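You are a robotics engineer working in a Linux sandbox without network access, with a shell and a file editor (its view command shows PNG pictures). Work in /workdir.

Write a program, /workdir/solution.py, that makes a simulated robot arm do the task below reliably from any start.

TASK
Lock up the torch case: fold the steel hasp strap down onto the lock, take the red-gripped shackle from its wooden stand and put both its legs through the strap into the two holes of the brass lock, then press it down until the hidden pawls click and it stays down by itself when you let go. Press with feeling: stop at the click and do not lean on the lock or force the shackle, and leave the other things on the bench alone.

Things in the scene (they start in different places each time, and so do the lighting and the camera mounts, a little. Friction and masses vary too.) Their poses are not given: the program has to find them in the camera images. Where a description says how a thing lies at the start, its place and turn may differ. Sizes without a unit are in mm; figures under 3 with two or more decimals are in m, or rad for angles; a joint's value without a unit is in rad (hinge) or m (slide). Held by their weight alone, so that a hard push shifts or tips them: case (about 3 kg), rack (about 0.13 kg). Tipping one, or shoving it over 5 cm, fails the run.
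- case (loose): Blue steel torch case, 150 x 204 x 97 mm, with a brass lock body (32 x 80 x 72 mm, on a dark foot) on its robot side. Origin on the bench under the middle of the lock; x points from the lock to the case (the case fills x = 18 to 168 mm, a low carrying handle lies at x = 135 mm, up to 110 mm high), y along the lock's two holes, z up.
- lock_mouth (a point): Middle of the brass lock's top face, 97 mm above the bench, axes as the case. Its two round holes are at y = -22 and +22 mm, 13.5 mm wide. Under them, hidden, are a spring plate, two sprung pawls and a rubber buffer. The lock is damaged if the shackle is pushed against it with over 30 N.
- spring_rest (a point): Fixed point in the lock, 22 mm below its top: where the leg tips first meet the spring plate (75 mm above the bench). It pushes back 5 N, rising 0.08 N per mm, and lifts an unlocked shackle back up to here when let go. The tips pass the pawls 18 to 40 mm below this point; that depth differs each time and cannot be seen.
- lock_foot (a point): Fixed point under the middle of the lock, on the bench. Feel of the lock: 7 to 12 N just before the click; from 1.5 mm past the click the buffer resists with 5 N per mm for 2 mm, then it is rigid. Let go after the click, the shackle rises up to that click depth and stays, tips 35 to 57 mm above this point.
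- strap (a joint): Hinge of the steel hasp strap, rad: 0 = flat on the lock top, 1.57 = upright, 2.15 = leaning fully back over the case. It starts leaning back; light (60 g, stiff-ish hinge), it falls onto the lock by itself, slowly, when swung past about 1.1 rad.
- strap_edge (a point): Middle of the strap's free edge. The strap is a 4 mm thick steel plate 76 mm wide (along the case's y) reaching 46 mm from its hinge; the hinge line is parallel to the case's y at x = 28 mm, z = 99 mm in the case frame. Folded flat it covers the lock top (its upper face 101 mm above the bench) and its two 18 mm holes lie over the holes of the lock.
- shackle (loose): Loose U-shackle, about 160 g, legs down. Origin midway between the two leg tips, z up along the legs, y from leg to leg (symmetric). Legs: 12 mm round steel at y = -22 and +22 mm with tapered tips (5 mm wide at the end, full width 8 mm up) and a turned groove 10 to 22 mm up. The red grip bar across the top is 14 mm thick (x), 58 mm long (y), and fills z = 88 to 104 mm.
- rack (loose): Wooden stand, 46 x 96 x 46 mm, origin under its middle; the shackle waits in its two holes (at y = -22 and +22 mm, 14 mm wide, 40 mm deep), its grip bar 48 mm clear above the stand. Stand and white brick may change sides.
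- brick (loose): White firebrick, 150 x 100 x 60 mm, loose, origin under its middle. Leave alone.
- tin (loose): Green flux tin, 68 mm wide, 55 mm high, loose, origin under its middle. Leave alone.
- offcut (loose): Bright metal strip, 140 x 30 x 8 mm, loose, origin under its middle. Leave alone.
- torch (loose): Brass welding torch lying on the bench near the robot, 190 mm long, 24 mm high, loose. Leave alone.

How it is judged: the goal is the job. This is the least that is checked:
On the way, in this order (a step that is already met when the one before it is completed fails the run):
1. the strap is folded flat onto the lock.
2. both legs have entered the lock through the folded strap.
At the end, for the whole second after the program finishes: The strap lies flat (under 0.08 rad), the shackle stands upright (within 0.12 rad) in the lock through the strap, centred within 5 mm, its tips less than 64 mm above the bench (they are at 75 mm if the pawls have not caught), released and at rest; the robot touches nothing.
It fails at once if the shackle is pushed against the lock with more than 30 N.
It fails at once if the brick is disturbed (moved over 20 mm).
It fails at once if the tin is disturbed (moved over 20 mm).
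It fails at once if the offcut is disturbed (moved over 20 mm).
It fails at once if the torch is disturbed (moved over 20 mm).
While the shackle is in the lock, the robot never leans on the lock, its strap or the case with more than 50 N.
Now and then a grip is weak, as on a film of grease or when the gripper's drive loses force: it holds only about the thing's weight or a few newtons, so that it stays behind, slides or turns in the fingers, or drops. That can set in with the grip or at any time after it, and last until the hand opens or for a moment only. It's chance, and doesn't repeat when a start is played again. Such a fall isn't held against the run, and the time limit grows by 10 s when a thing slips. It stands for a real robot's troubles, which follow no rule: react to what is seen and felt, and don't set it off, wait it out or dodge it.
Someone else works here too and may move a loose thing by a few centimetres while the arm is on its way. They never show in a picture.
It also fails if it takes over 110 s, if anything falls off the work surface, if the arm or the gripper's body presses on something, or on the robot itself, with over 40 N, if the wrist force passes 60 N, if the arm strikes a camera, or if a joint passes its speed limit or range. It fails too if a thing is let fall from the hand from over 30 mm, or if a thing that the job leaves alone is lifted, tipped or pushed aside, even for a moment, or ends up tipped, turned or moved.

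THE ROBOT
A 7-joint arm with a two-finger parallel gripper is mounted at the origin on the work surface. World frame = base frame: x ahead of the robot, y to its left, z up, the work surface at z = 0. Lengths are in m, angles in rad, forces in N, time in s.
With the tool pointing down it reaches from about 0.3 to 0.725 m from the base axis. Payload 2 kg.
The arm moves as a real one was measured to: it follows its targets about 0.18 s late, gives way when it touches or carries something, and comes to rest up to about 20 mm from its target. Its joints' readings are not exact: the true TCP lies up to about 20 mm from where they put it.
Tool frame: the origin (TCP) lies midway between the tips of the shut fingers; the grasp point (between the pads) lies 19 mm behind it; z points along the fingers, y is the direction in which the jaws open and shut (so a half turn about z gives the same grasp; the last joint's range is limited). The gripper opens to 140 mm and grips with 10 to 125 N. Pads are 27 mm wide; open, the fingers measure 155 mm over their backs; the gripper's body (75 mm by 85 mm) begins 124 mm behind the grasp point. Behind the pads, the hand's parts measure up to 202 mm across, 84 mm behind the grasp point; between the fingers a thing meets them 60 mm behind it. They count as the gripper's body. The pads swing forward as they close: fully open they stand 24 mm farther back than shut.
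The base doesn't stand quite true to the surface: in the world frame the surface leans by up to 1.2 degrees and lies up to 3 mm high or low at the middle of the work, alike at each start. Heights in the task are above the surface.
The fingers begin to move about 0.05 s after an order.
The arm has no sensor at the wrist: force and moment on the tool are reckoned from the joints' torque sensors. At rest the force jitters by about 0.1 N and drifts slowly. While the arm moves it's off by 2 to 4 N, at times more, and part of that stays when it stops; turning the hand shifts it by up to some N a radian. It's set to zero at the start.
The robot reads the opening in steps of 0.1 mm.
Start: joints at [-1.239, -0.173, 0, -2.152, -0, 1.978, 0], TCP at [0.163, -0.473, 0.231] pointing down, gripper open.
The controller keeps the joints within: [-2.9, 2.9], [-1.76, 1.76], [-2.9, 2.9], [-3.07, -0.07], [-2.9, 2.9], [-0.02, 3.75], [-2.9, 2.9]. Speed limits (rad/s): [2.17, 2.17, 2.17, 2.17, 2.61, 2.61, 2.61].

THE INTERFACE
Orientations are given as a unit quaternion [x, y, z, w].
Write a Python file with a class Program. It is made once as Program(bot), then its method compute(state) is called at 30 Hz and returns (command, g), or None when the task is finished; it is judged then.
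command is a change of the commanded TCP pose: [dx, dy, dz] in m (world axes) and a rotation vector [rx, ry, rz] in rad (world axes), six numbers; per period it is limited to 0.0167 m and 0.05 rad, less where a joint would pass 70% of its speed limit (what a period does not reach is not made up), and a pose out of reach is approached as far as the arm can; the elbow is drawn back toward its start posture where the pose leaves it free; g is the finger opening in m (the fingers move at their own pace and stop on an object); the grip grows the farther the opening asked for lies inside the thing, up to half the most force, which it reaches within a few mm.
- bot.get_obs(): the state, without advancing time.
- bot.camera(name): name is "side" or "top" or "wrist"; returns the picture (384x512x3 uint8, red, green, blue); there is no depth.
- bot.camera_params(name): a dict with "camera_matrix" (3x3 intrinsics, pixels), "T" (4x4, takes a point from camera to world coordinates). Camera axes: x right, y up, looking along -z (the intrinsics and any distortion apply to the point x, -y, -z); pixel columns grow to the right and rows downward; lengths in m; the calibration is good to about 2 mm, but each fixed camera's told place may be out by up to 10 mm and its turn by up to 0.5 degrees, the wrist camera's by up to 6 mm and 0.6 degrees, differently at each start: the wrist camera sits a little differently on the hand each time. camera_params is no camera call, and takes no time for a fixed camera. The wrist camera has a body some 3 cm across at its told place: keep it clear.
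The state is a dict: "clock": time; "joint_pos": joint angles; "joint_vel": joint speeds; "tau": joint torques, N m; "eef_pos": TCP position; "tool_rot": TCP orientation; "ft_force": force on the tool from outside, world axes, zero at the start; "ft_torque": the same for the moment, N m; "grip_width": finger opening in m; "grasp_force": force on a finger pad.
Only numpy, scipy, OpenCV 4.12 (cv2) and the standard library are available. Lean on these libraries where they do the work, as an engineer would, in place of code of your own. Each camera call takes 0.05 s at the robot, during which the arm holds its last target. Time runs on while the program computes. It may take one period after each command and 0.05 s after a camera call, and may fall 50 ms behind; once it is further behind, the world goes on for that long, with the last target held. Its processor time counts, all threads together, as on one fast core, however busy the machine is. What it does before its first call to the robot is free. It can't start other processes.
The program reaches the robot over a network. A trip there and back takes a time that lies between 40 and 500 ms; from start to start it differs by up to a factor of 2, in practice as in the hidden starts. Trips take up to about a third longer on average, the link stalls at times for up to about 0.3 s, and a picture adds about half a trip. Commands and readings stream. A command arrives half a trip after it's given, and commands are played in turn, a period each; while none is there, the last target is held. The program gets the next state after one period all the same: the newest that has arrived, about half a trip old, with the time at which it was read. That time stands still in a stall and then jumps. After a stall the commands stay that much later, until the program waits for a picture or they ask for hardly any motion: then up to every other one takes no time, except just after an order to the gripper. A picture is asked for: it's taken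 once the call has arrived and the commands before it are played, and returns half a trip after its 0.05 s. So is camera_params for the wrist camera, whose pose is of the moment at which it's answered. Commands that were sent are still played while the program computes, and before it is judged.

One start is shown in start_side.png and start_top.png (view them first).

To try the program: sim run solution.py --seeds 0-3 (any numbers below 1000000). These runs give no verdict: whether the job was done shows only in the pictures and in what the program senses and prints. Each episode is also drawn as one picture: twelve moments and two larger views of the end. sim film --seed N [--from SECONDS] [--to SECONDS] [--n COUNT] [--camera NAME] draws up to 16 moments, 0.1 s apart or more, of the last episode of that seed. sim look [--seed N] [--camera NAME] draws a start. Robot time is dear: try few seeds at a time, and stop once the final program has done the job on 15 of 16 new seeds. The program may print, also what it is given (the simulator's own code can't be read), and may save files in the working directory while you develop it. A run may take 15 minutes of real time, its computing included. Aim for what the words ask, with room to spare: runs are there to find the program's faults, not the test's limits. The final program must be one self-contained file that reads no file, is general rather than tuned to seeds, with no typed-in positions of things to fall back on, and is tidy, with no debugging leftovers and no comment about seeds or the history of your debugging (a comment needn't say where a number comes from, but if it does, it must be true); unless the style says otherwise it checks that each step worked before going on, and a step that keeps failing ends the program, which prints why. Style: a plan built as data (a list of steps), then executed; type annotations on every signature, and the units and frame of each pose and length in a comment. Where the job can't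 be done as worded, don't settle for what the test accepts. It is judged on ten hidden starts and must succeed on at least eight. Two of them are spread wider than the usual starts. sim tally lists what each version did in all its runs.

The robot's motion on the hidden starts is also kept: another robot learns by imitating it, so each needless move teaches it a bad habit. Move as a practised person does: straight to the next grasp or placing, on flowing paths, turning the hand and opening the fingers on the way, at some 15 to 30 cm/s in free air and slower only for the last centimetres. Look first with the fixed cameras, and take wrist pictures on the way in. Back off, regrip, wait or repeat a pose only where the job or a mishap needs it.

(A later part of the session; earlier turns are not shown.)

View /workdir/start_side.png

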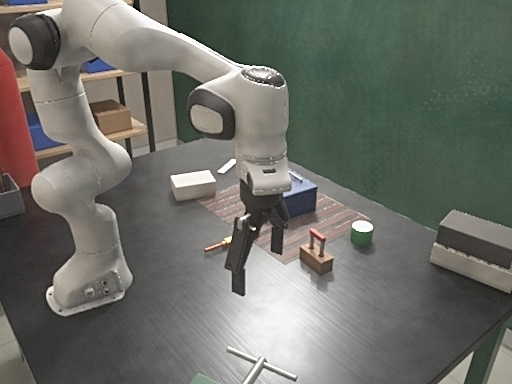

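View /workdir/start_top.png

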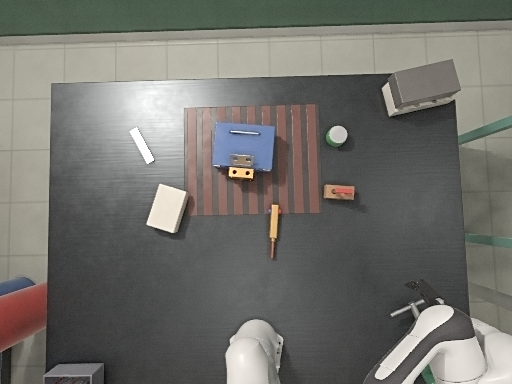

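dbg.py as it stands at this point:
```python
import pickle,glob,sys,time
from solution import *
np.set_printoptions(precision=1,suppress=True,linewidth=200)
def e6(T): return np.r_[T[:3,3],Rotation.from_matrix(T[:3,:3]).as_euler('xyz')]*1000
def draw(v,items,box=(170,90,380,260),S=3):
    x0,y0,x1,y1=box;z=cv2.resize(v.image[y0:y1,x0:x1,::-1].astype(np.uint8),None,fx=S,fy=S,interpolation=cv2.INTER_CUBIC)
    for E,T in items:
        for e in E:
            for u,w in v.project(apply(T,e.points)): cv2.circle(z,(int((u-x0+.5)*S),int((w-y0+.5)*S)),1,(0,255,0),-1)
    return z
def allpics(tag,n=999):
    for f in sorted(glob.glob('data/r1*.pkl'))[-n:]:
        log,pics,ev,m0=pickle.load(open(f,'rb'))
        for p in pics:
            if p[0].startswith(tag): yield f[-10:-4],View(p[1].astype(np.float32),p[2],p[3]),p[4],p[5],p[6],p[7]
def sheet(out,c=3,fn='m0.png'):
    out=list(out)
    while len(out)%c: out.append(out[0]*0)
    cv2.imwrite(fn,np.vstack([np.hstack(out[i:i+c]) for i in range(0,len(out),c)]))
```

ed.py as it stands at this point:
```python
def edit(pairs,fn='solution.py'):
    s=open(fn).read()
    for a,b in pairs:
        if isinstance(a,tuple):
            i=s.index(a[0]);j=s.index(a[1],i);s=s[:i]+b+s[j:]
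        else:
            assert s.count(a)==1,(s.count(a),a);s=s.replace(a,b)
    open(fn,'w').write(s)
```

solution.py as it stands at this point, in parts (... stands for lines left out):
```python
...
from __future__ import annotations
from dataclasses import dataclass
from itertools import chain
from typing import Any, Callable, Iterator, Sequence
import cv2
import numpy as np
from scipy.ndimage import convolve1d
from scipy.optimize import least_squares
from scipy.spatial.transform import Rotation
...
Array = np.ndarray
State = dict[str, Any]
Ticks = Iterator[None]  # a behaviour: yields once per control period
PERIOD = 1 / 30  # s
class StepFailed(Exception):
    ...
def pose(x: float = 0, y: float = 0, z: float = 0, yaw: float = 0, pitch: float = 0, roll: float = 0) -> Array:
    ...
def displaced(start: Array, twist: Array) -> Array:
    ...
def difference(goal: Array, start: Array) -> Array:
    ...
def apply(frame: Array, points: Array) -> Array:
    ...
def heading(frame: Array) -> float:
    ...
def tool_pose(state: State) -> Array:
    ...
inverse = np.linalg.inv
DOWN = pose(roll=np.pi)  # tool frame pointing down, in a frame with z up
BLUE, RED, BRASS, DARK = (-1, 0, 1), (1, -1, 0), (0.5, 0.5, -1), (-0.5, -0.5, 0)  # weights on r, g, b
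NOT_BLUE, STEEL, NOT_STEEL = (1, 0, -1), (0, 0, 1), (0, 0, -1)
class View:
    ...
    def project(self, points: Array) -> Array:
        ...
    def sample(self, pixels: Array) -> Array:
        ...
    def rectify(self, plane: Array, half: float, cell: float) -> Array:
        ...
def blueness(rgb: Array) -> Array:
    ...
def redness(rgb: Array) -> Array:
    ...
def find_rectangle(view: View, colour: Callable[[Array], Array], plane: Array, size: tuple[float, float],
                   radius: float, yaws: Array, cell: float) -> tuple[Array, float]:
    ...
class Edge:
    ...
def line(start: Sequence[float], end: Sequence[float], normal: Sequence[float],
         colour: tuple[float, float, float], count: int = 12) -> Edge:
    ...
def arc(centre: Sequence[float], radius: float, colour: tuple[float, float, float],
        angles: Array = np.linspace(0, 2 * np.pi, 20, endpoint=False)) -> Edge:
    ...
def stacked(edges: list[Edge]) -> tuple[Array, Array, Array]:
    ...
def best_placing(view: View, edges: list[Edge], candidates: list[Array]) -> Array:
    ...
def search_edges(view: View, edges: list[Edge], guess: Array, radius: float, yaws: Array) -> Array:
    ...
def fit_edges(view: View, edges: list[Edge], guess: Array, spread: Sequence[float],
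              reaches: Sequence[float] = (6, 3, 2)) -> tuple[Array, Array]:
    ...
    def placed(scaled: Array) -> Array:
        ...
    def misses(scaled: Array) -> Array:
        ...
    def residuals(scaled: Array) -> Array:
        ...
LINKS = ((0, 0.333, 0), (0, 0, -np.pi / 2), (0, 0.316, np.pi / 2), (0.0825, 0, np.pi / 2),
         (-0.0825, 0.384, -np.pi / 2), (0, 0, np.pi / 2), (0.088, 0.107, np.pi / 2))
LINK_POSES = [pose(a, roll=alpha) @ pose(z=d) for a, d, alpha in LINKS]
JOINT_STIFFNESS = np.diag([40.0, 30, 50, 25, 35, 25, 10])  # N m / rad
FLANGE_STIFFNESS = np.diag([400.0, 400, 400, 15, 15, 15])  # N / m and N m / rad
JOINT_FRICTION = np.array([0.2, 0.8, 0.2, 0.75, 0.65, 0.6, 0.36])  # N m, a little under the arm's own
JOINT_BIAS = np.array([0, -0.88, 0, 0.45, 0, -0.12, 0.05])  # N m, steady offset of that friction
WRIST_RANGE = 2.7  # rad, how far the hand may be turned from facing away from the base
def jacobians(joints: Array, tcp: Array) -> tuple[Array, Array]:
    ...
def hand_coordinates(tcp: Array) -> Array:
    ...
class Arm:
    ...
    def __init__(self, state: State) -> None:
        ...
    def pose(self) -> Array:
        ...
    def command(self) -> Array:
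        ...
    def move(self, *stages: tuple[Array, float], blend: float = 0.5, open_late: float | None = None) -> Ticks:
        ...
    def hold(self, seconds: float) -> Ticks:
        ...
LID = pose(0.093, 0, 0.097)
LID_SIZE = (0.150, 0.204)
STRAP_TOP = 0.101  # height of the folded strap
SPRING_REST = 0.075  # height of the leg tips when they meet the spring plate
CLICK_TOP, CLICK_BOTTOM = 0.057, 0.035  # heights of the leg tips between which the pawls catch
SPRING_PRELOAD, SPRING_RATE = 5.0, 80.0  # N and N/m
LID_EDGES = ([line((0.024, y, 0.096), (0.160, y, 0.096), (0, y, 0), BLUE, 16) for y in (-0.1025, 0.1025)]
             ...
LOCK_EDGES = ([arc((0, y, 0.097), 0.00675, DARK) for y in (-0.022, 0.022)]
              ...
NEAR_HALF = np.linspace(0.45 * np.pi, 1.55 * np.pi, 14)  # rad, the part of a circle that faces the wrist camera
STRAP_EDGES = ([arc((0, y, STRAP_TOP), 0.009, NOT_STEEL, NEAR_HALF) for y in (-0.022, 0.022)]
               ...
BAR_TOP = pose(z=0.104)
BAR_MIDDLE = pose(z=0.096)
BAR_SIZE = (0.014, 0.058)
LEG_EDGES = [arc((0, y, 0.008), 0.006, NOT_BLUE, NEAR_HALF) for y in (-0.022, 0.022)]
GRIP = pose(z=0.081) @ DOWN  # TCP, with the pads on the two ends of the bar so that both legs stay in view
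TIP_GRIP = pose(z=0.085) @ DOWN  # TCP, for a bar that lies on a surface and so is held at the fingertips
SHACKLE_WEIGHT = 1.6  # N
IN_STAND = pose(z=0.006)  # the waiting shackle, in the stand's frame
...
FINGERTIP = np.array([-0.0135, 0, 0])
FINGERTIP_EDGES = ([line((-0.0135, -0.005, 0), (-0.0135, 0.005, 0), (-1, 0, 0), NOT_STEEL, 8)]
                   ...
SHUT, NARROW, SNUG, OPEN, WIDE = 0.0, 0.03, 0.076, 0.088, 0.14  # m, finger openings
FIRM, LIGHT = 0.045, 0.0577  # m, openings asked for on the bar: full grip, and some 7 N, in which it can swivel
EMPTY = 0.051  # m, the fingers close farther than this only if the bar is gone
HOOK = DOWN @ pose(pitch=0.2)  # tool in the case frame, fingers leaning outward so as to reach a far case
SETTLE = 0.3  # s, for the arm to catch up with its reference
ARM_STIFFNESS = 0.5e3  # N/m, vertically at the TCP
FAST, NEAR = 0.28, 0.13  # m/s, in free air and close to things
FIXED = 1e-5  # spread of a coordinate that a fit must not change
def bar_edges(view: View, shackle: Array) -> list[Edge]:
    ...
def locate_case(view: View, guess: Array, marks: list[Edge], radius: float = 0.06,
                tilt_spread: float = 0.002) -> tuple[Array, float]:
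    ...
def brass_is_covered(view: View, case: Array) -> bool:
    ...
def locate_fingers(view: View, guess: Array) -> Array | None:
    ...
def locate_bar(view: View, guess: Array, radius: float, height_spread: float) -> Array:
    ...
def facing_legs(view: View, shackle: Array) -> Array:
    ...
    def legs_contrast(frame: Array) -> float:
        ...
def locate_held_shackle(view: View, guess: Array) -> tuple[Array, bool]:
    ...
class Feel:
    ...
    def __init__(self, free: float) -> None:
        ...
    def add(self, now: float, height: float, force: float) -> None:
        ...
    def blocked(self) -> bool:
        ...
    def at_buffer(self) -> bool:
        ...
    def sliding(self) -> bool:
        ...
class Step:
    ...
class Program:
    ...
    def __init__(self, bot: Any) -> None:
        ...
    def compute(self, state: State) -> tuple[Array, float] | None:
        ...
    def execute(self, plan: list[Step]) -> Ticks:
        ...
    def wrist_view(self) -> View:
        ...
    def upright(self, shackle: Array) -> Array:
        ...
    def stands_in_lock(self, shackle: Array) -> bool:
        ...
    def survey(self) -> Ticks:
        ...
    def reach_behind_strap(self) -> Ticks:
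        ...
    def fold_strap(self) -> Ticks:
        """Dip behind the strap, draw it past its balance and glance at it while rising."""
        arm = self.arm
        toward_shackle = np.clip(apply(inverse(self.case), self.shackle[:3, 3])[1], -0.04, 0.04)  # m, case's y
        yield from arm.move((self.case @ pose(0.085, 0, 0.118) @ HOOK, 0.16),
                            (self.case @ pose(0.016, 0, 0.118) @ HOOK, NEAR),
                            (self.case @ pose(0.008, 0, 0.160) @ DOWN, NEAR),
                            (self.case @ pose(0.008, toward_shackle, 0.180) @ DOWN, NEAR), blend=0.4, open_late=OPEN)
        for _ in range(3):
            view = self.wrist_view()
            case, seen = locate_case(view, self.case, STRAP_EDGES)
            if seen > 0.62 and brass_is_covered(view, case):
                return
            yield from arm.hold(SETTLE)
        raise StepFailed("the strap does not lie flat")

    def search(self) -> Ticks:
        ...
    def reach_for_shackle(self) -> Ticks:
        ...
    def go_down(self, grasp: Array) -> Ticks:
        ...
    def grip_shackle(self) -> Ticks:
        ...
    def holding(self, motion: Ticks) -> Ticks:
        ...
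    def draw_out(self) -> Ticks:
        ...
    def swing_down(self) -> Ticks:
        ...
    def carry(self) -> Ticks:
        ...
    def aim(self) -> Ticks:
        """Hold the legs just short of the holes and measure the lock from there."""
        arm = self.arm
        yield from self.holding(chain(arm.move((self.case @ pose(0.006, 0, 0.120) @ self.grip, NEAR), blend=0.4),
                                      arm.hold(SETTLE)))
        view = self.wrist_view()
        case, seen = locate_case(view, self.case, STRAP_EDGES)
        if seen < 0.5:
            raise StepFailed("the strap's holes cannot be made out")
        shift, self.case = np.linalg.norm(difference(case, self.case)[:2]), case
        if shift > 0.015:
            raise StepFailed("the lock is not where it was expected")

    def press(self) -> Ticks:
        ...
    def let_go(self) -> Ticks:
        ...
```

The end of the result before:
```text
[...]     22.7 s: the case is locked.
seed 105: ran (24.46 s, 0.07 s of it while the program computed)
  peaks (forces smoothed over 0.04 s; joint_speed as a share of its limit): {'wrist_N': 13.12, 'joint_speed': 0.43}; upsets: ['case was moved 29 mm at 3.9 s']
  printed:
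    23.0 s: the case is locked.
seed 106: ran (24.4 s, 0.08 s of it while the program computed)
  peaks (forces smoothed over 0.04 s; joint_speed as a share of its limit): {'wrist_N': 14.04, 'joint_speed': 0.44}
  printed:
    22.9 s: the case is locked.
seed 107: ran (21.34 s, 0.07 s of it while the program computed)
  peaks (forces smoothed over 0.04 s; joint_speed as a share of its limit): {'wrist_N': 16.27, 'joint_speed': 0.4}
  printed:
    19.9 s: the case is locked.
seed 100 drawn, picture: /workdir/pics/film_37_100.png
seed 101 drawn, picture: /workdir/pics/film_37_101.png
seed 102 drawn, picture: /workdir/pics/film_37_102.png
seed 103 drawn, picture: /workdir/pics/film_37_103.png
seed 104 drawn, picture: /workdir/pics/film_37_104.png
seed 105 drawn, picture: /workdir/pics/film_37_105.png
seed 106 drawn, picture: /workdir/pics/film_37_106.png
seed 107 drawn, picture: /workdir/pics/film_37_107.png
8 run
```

```bash
cd /workdir; sim run solution.py --seeds 108-115 | grep -v drawn; python3 -c "
import cv2,glob,numpy as np
o=[]
for s in range(100,116):
    m=cv2.imread(sorted(glob.glob(f'pics/film_*_{s}.png'))[-1]);o.append(cv2.putText(cv2.resize(m[800:1020,170:470],None,fx=1.5,fy=1.5),str(s),(5,25),0,.8,(0,255,0),2))
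cv2.imwrite('m0.png',np.vstack([np.hstack(o[i:i+4]) for i in range(0,16,4)]))"
```

View /workdir/m0.png

View /workdir/pics/film_37_103.png

```text
seed 108: ran (23.62 s, 0.18 s of it while the program computed)
  peaks (forces smoothed over 0.04 s; joint_speed as a share of its limit): {'wrist_N': 15.32, 'joint_speed': 0.51}; upsets: ['case was moved 27 mm at 3.1 s']
  printed:
    22.1 s: the case is locked.
seed 109: ran (22.67 s, 0.12 s of it while the program computed)
  peaks (forces smoothed over 0.04 s; joint_speed as a share of its limit): {'wrist_N': 15.44, 'joint_speed': 0.42}
  printed:
    21.2 s: the case is locked.
seed 110: ran (26.38 s, 0.17 s of it while the program computed)
  peaks (forces smoothed over 0.04 s; joint_speed as a share of its limit): {'wrist_N': 13.9, 'joint_speed': 0.43}
  printed:
    4.6 s: 'reach behind the strap' failed: the fingertips cannot be made out against the lid
    24.8 s: the case is locked.
seed 111: ran (22.16 s, 0.12 s of it while the program computed)
  peaks (forces smoothed over 0.04 s; joint_speed as a share of its limit): {'wrist_N': 16.32, 'joint_speed': 0.42}
  printed:
    20.7 s: the case is locked.
seed 112: ran (26.06 s, 0.07 s of it while the program computed)
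  peaks (forces smoothed over 0.04 s; joint_speed as a share of its limit): {'wrist_N': 12.49, 'joint_speed': 0.5}
  printed:
    24.5 s: the case is locked.
seed 113: ran (23.49 s, 0.07 s of it while the program computed)
  peaks (forces smoothed over 0.04 s; joint_speed as a share of its limit): {'wrist_N': 14.99, 'joint_speed': 0.42}
  printed:
    22.0 s: the case is locked.
seed 114: ran (25.66 s, 0.06 s of it while the program computed)
  peaks (forces smoothed over 0.04 s; joint_speed as a share of its limit): {'wrist_N': 11.17, 'joint_speed': 0.45}
  printed:
    24.2 s: the case is locked.
seed 115: ran (22.67 s, 0.17 s of it while the program computed)
  peaks (forces smoothed over 0.04 s; joint_speed as a share of its limit): {'wrist_N': 3.23, 'joint_speed': 0.44}
  printed:
    8.9 s: 'fold the strap' failed: the strap does not lie flat
    15.0 s: 'fold the strap' failed: the strap does not lie flat
    21.1 s: 'fold the strap' failed: the strap does not lie flat
    Giving up: 'fold the strap' failed 3 times.
8 run
```

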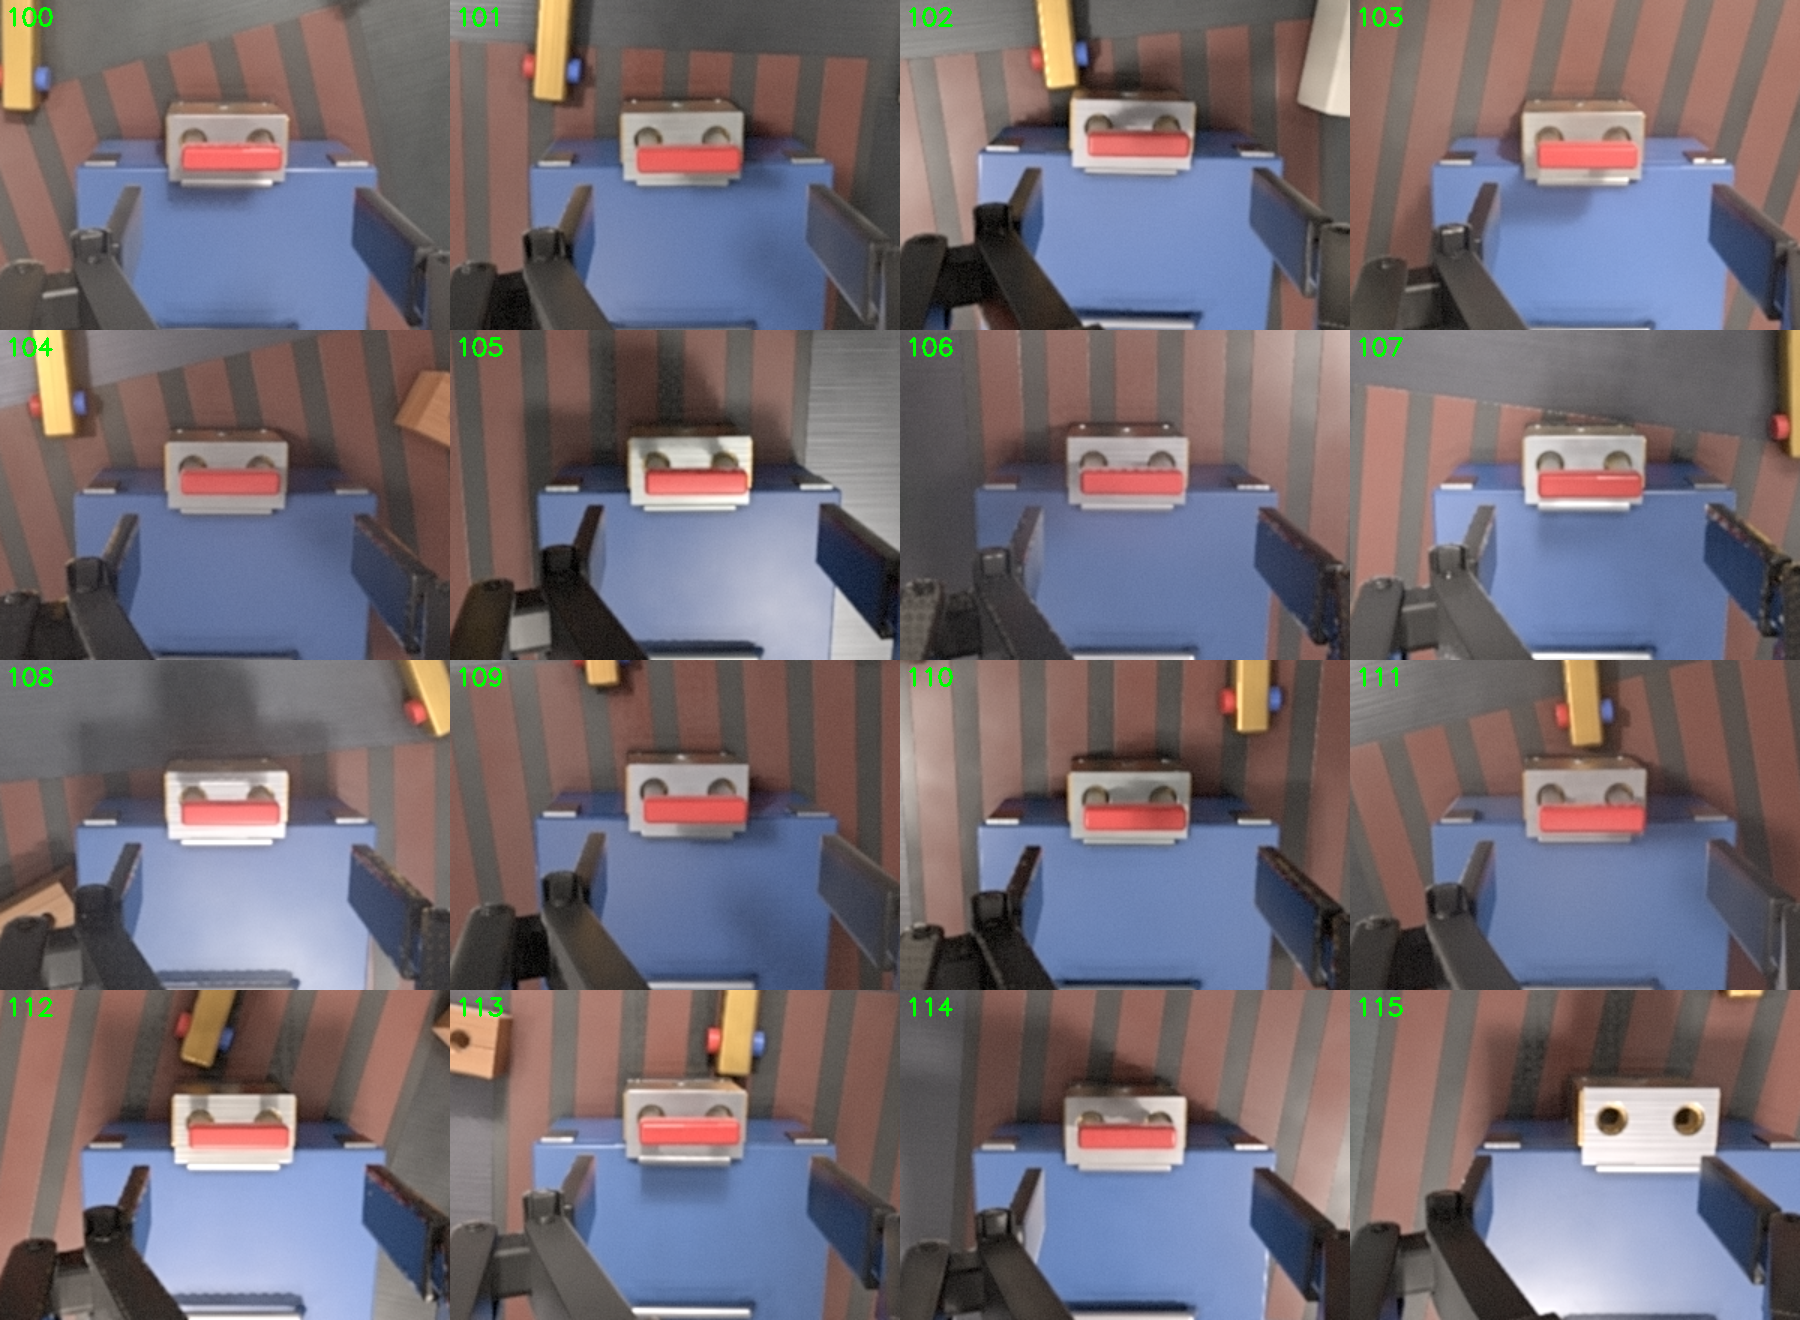

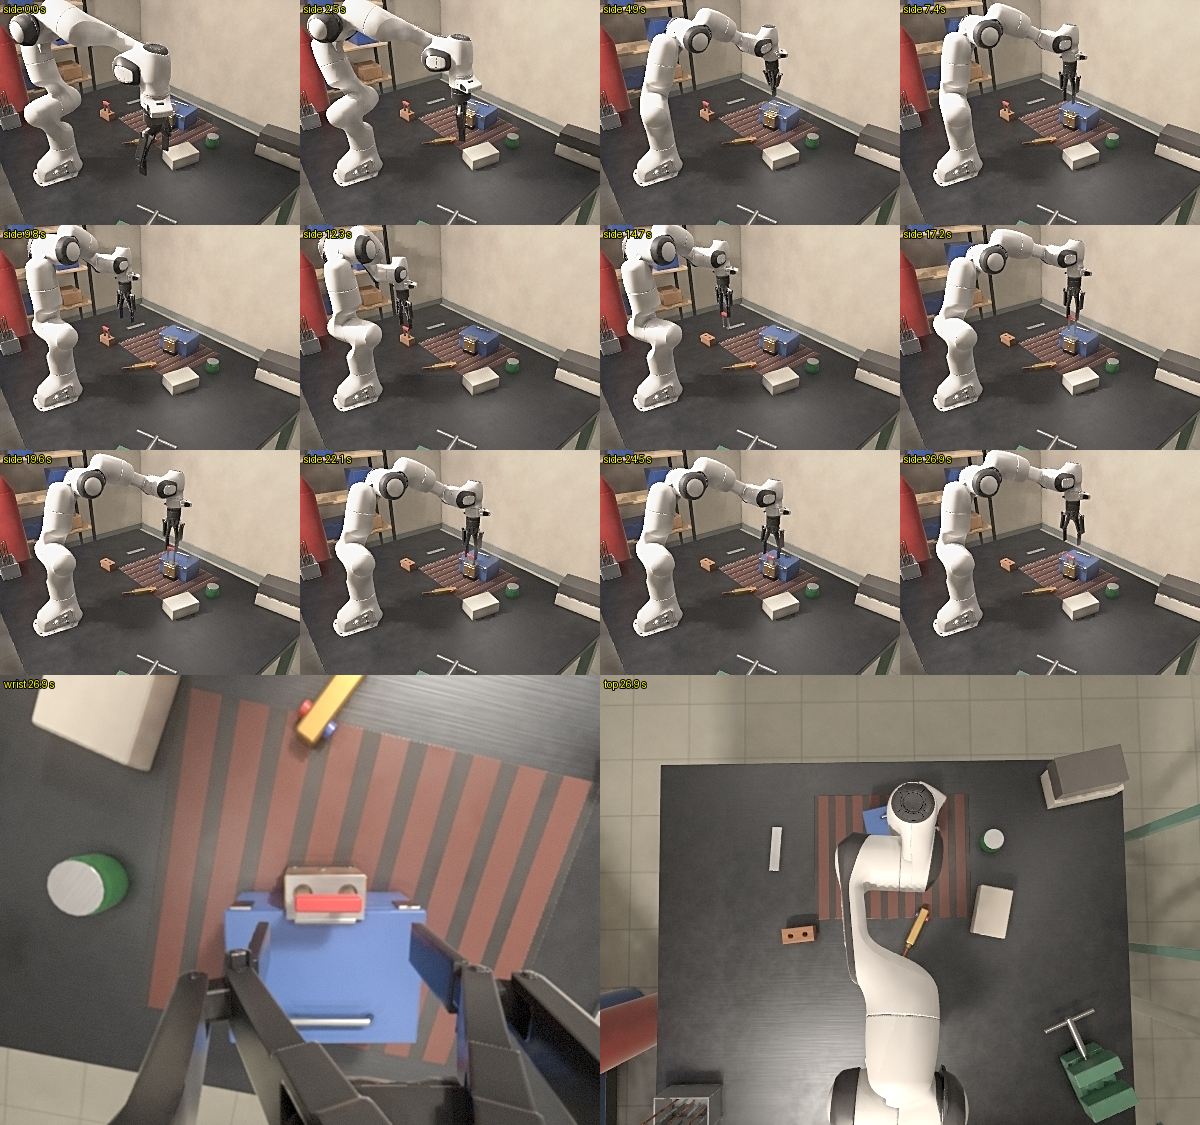

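```bash
cd /workdir; cat > t19.py <<'E'
from dbg import *
m=cv2.imread(sorted(glob.glob('pics/film_*_115.png'))[-1]);im=cv2.resize(m[675:1125,:600],(512,384),interpolation=cv2.INTER_AREA)[...,::-1].astype(np.float32).copy()
f,v0,tool,*_=next(allpics('fold',1));mount=inverse(tool)@v0.camera
v=View(im,v0.matrix,pose(.008,-.04,.18)@DOWN@mount)
out=[]
for g in (np.eye(4),pose(.003,.003,.004),pose(-.003,-.004,-.004,.02)):
    s=search_edges(v,STRAP_EDGES+LID_EDGES,g,.06,np.arange(-.2,.21,.05));c,seen=locate_case(v,g,STRAP_EDGES)
    print(e6(s),e6(c),seen,brass_is_covered(v,c),fit_edges(v,STRAP_EDGES+LID_EDGES,c,[1e-4]*6,(2,))[1].round(2)*100)
    out.append(draw(v,[(STRAP_EDGES+LID_EDGES,c)],(200,110,430,320),3))
sheet(out)
E
python3 t19.py; sim film --seed 115 --from 4.4 --to 9.2 --n 12 --camera wrist
```

View /workdir/m0.png

```text
[-14.  -4.   0.   0.   0.  -0.] [-12.    0.7 -11.6  -0.2   1.2   4.1] 0.6928571428571428 True [ 57.  50. 100.  38. 100.  12.  31.  20.]
[-13.  -5.   4.   0.   0.  -0.] [-12.6  -1.   -5.   -0.3   0.8 -11.8] 0.6571428571428571 True [ 43.  64. 100.   0. 100.  25.  31.   5.]
[-13.   -2.2  -4.    0.    0.   20. ] [-12.    0.5 -11.3  -0.2   1.2   4.3] 0.6535714285714286 True [ 57.  57. 100.  25. 100.  12.  31.  20.]
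picture: /workdir/pics/part_1_115.png
```

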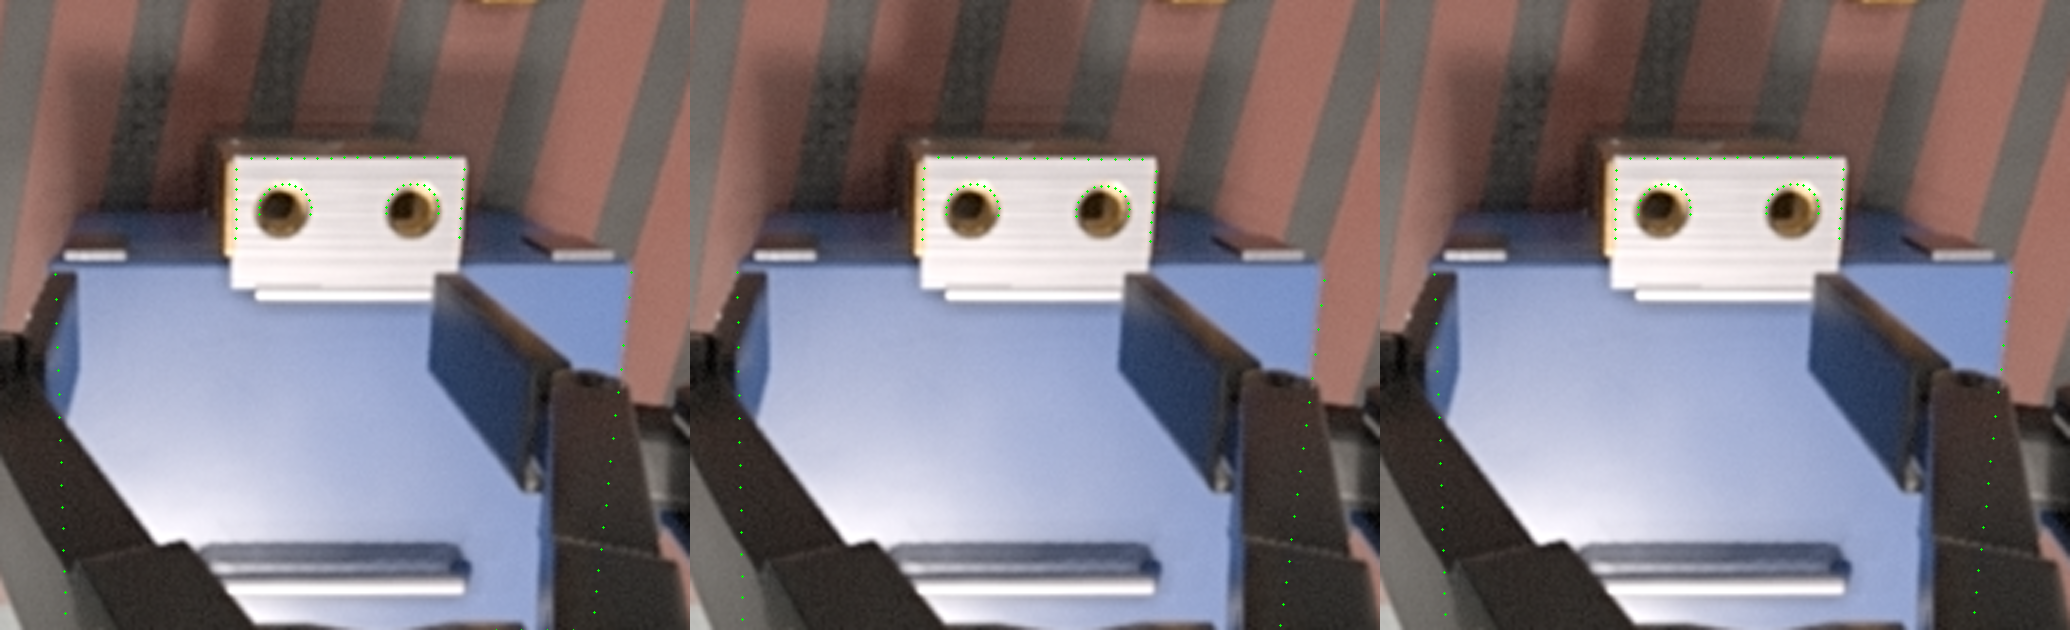

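```bash
cd /workdir; python3 - <<'E'
from ed import edit
edit([
('''        for _ in range(3):
            view = self.wrist_view()''','''        for least_seen in (0.62, 0.4, 0.4):  # strict while it may still be falling; glare blurs even a flat strap
            view = self.wrist_view()'''),
('seen > 0.62 and','seen > least_seen and'),
('if seen < 0.5:','if seen < 0.45:'),
])
E
awk 'length>120' solution.py; sim run solution.py --seeds 115 | grep -v drawn; sim run solution.py --seeds 200-207 | grep -v drawn
```

```text
seed 115: ran (23.92 s, 0.07 s of it while the program computed)
  peaks (forces smoothed over 0.04 s; joint_speed as a share of its limit): {'wrist_N': 14.8, 'joint_speed': 0.44}
  printed:
    22.5 s: the case is locked.
1 run
seed 200: ran (24.36 s, 0.07 s of it while the program computed)
  peaks (forces smoothed over 0.04 s; joint_speed as a share of its limit): {'wrist_N': 13.77, 'joint_speed': 0.43}
  printed:
    22.9 s: the case is locked.
seed 201: ran (25.57 s, 0.06 s of it while the program computed)
  peaks (forces smoothed over 0.04 s; joint_speed as a share of its limit): {'wrist_N': 14.99, 'joint_speed': 0.43}
  printed:
    24.1 s: the case is locked.
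seed 202: ran (22.32 s, 0.05 s of it while the program computed)
  peaks (forces smoothed over 0.04 s; joint_speed as a share of its limit): {'wrist_N': 12.09, 'joint_speed': 0.42}
  printed:
    20.9 s: the case is locked.
seed 203: ran (24.46 s, 0.06 s of it while the program computed)
  peaks (forces smoothed over 0.04 s; joint_speed as a share of its limit): {'wrist_N': 14.12, 'joint_speed': 0.43}; upsets: ['case was moved 23 mm at 3.7 s']
  printed:
    23.0 s: the case is locked.
seed 204: ran (25.87 s, 0.07 s of it while the program computed)
  peaks (forces smoothed over 0.04 s; joint_speed as a share of its limit): {'wrist_N': 14.66, 'joint_speed': 0.41}
  printed:
    24.3 s: the case is locked.
seed 205: ran (25.75 s, 0.14 s of it while the program computed)
  peaks (forces smoothed over 0.04 s; joint_speed as a share of its limit): {'wrist_N': 14.17, 'joint_speed': 0.43}; upsets: ['case was moved 21 mm at 3.9 s']
  printed:
    24.2 s: the case is locked.
seed 206: ran (22.68 s, 0.05 s of it while the program computed)
  peaks (forces smoothed over 0.04 s; joint_speed as a share of its limit): {'wrist_N': 15.87, 'joint_speed': 0.49}; upsets: ['case was moved 22 mm at 3.3 s']
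  printed:
    21.2 s: the case is locked.
seed 207: ran (24.79 s, 0.12 s of it while the program computed)
  peaks (forces smoothed over 0.04 s; joint_speed as a share of its limit): {'wrist_N': 15.06, 'joint_speed': 0.43}; upsets: ['case was moved 16 mm at 2.8 s']
  printed:
    4.4 s: 'reach behind the strap' failed: the fingertips cannot be made out against the lid
    23.3 s: the case is locked.
8 run
```

```bash
cd /workdir; sim run solution.py --seeds 208-215 | grep -v drawn; python3 -c "
import cv2,glob,numpy as np
o=[]
for s in range(200,216):
    m=cv2.imread(sorted(glob.glob(f'pics/film_*_{s}.png'))[-1]);o.append(cv2.putText(cv2.resize(m[800:1020,170:470],None,fx=1.5,fy=1.5),str(s),(5,25),0,.8,(0,255,0),2))
cv2.imwrite('m0.png',np.vstack([np.hstack(o[i:i+4]) for i in range(0,16,4)]))"; sim tally | tail -12; grep -n -i -E 'seed|debug|pickle|open\(' solution.py
```

View /workdir/m0.png

```text
seed 208: ran (25.86 s, 0.07 s of it while the program computed)
  peaks (forces smoothed over 0.04 s; joint_speed as a share of its limit): {'wrist_N': 11.61, 'joint_speed': 0.4}
  printed:
    24.4 s: the case is locked.
seed 209: ran (23.16 s, 0.06 s of it while the program computed)
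  peaks (forces smoothed over 0.04 s; joint_speed as a share of its limit): {'wrist_N': 15.97, 'joint_speed': 0.52}
  printed:
    21.7 s: the case is locked.
seed 210: ran (25.22 s, 0.05 s of it while the program computed)
  peaks (forces smoothed over 0.04 s; joint_speed as a share of its limit): {'wrist_N': 14.78, 'joint_speed': 0.41}; upsets: ['case was moved 23 mm at 4.3 s']
  printed:
    23.7 s: the case is locked.
seed 211: ran (24.49 s, 0.1 s of it while the program computed)
  peaks (forces smoothed over 0.04 s; joint_speed as a share of its limit): {'wrist_N': 15.46, 'joint_speed': 0.43}; upsets: ['case was moved 22 mm at 3.6 s']
  printed:
    4.7 s: 'reach behind the strap' failed: the fingertips cannot be made out against the lid
    23.0 s: the case is locked.
seed 212: ran (25.37 s, 0.07 s of it while the program computed)
  peaks (forces smoothed over 0.04 s; joint_speed as a share of its limit): {'wrist_N': 14.56, 'joint_speed': 0.44}
  printed:
    23.9 s: the case is locked.
seed 213: ran (24.27 s, 0.06 s of it while the program computed)
  peaks (forces smoothed over 0.04 s; joint_speed as a share of its limit): {'wrist_N': 15.69, 'joint_speed': 0.42}
  printed:
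    22.8 s: the case is locked.
seed 214: ran (24.82 s, 0.06 s of it while the program computed)
  peaks (forces smoothed over 0.04 s; joint_speed as a share of its limit): {'wrist_N': 13.81, 'joint_speed': 0.42}; upsets: ['case was moved 24 mm at 3.4 s']
  printed:
    23.4 s: the case is locked.
seed 215: ran (23.68 s, 0.07 s of it while the program computed)
  peaks (forces smoothed over 0.04 s; joint_speed as a share of its limit): {'wrist_N': 13.32, 'joint_speed': 0.43}; upsets: ['case was moved 25 mm at 3.1 s']
  printed:
    22.2 s: the case is locked.
8 run
version 9, dev14.py: 1 runs, on seeds 14; peak wrist force 11 N, highest fall 0 mm, largest shift of a thing to be left alone 5 mm
version 10, dev15.py: 1 runs, on seeds 15; peak wrist force 15 N, highest fall 0 mm, largest shift of a thing to be left alone 5 mm
version 11, dev16.py: 1 runs, on seeds 16; peak wrist force 7 N, highest fall 114 mm, largest shift of a thing to be left alone 25 mm
version 12, dev14.py: 1 runs, on seeds 14; peak wrist force 20 N, highest fall 11 mm, largest shift of a thing to be left alone 189 mm
version 13, dev7.py: 1 runs, on seeds 7; peak wrist force 23 N, highest fall 0 mm, largest shift of a thing to be left alone 1 mm
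version 14, dev16.py: 1 runs, on seeds 16; peak wrist force 5 N, highest fall 25 mm, largest shift of a thing to be left alone 1 mm
version 15, dev17.py: 1 runs, on seeds 17; peak wrist force 15 N, highest fall 53 mm, largest shift of a thing to be left alone 3 mm
version 16, dev14.py: 1 runs, on seeds 14; peak wrist force 13 N, highest fall 0 mm, largest shift of a thing to be left alone 3 mm
version 17, dev7.py: 1 runs, on seeds 7; peak wrist force 14 N, highest fall 0 mm, largest shift of a thing to be left alone 1 mm
version 18, dev16.py: 1 runs, on seeds 16; peak wrist force 17 N, highest fall 50 mm, largest shift of a thing to be left alone 69 mm
version 19, solution.py: 16 runs, on seeds 100-115; peak wrist force 16 N, highest fall 0 mm, largest shift of a thing to be left alone 5 mm
version 20, solution.py as it stands: 17 runs, on seeds 115,200-215; peak wrist force 16 N, highest fall 0 mm, largest shift of a thing to be left alone 4 mm
```

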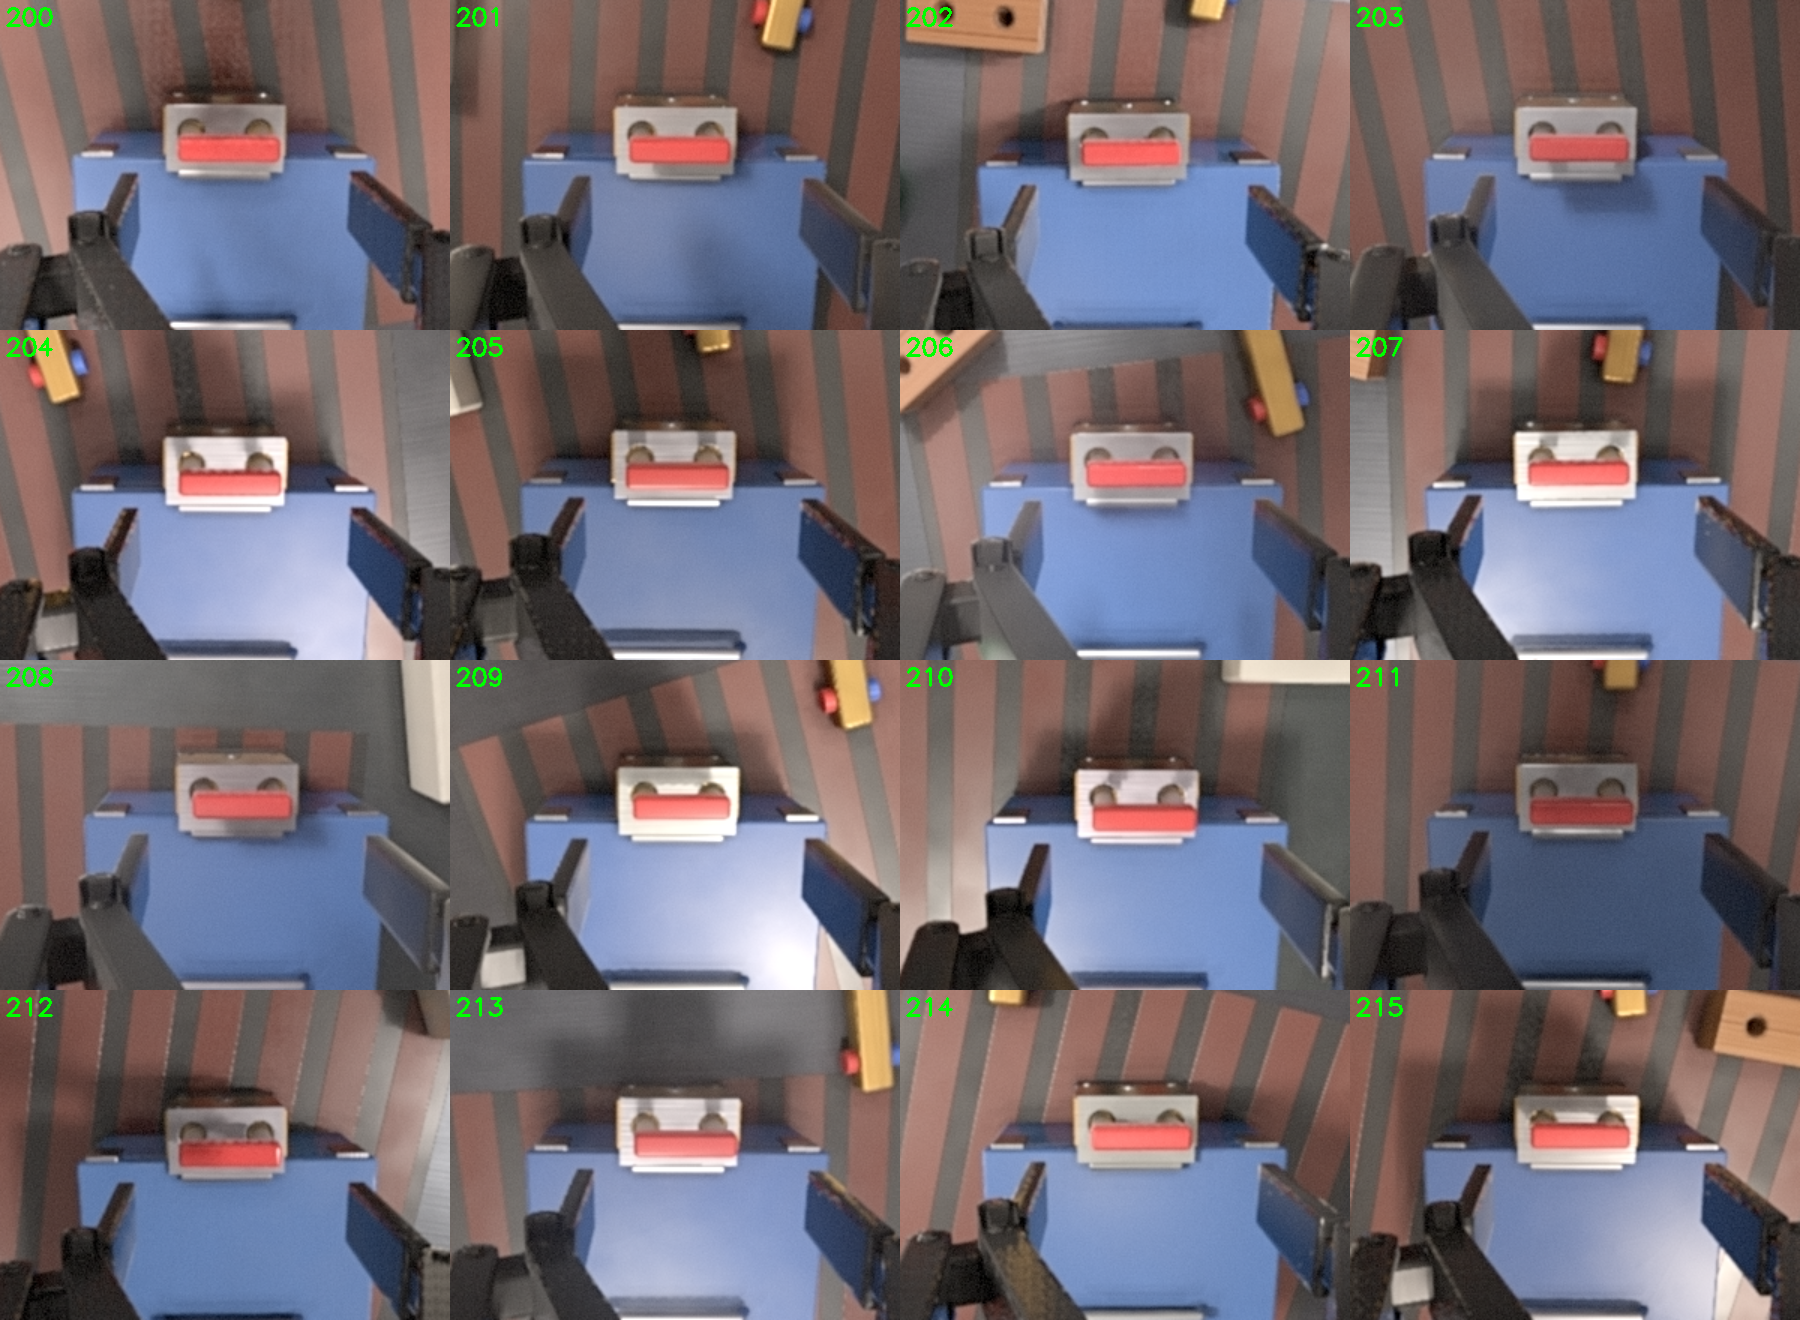

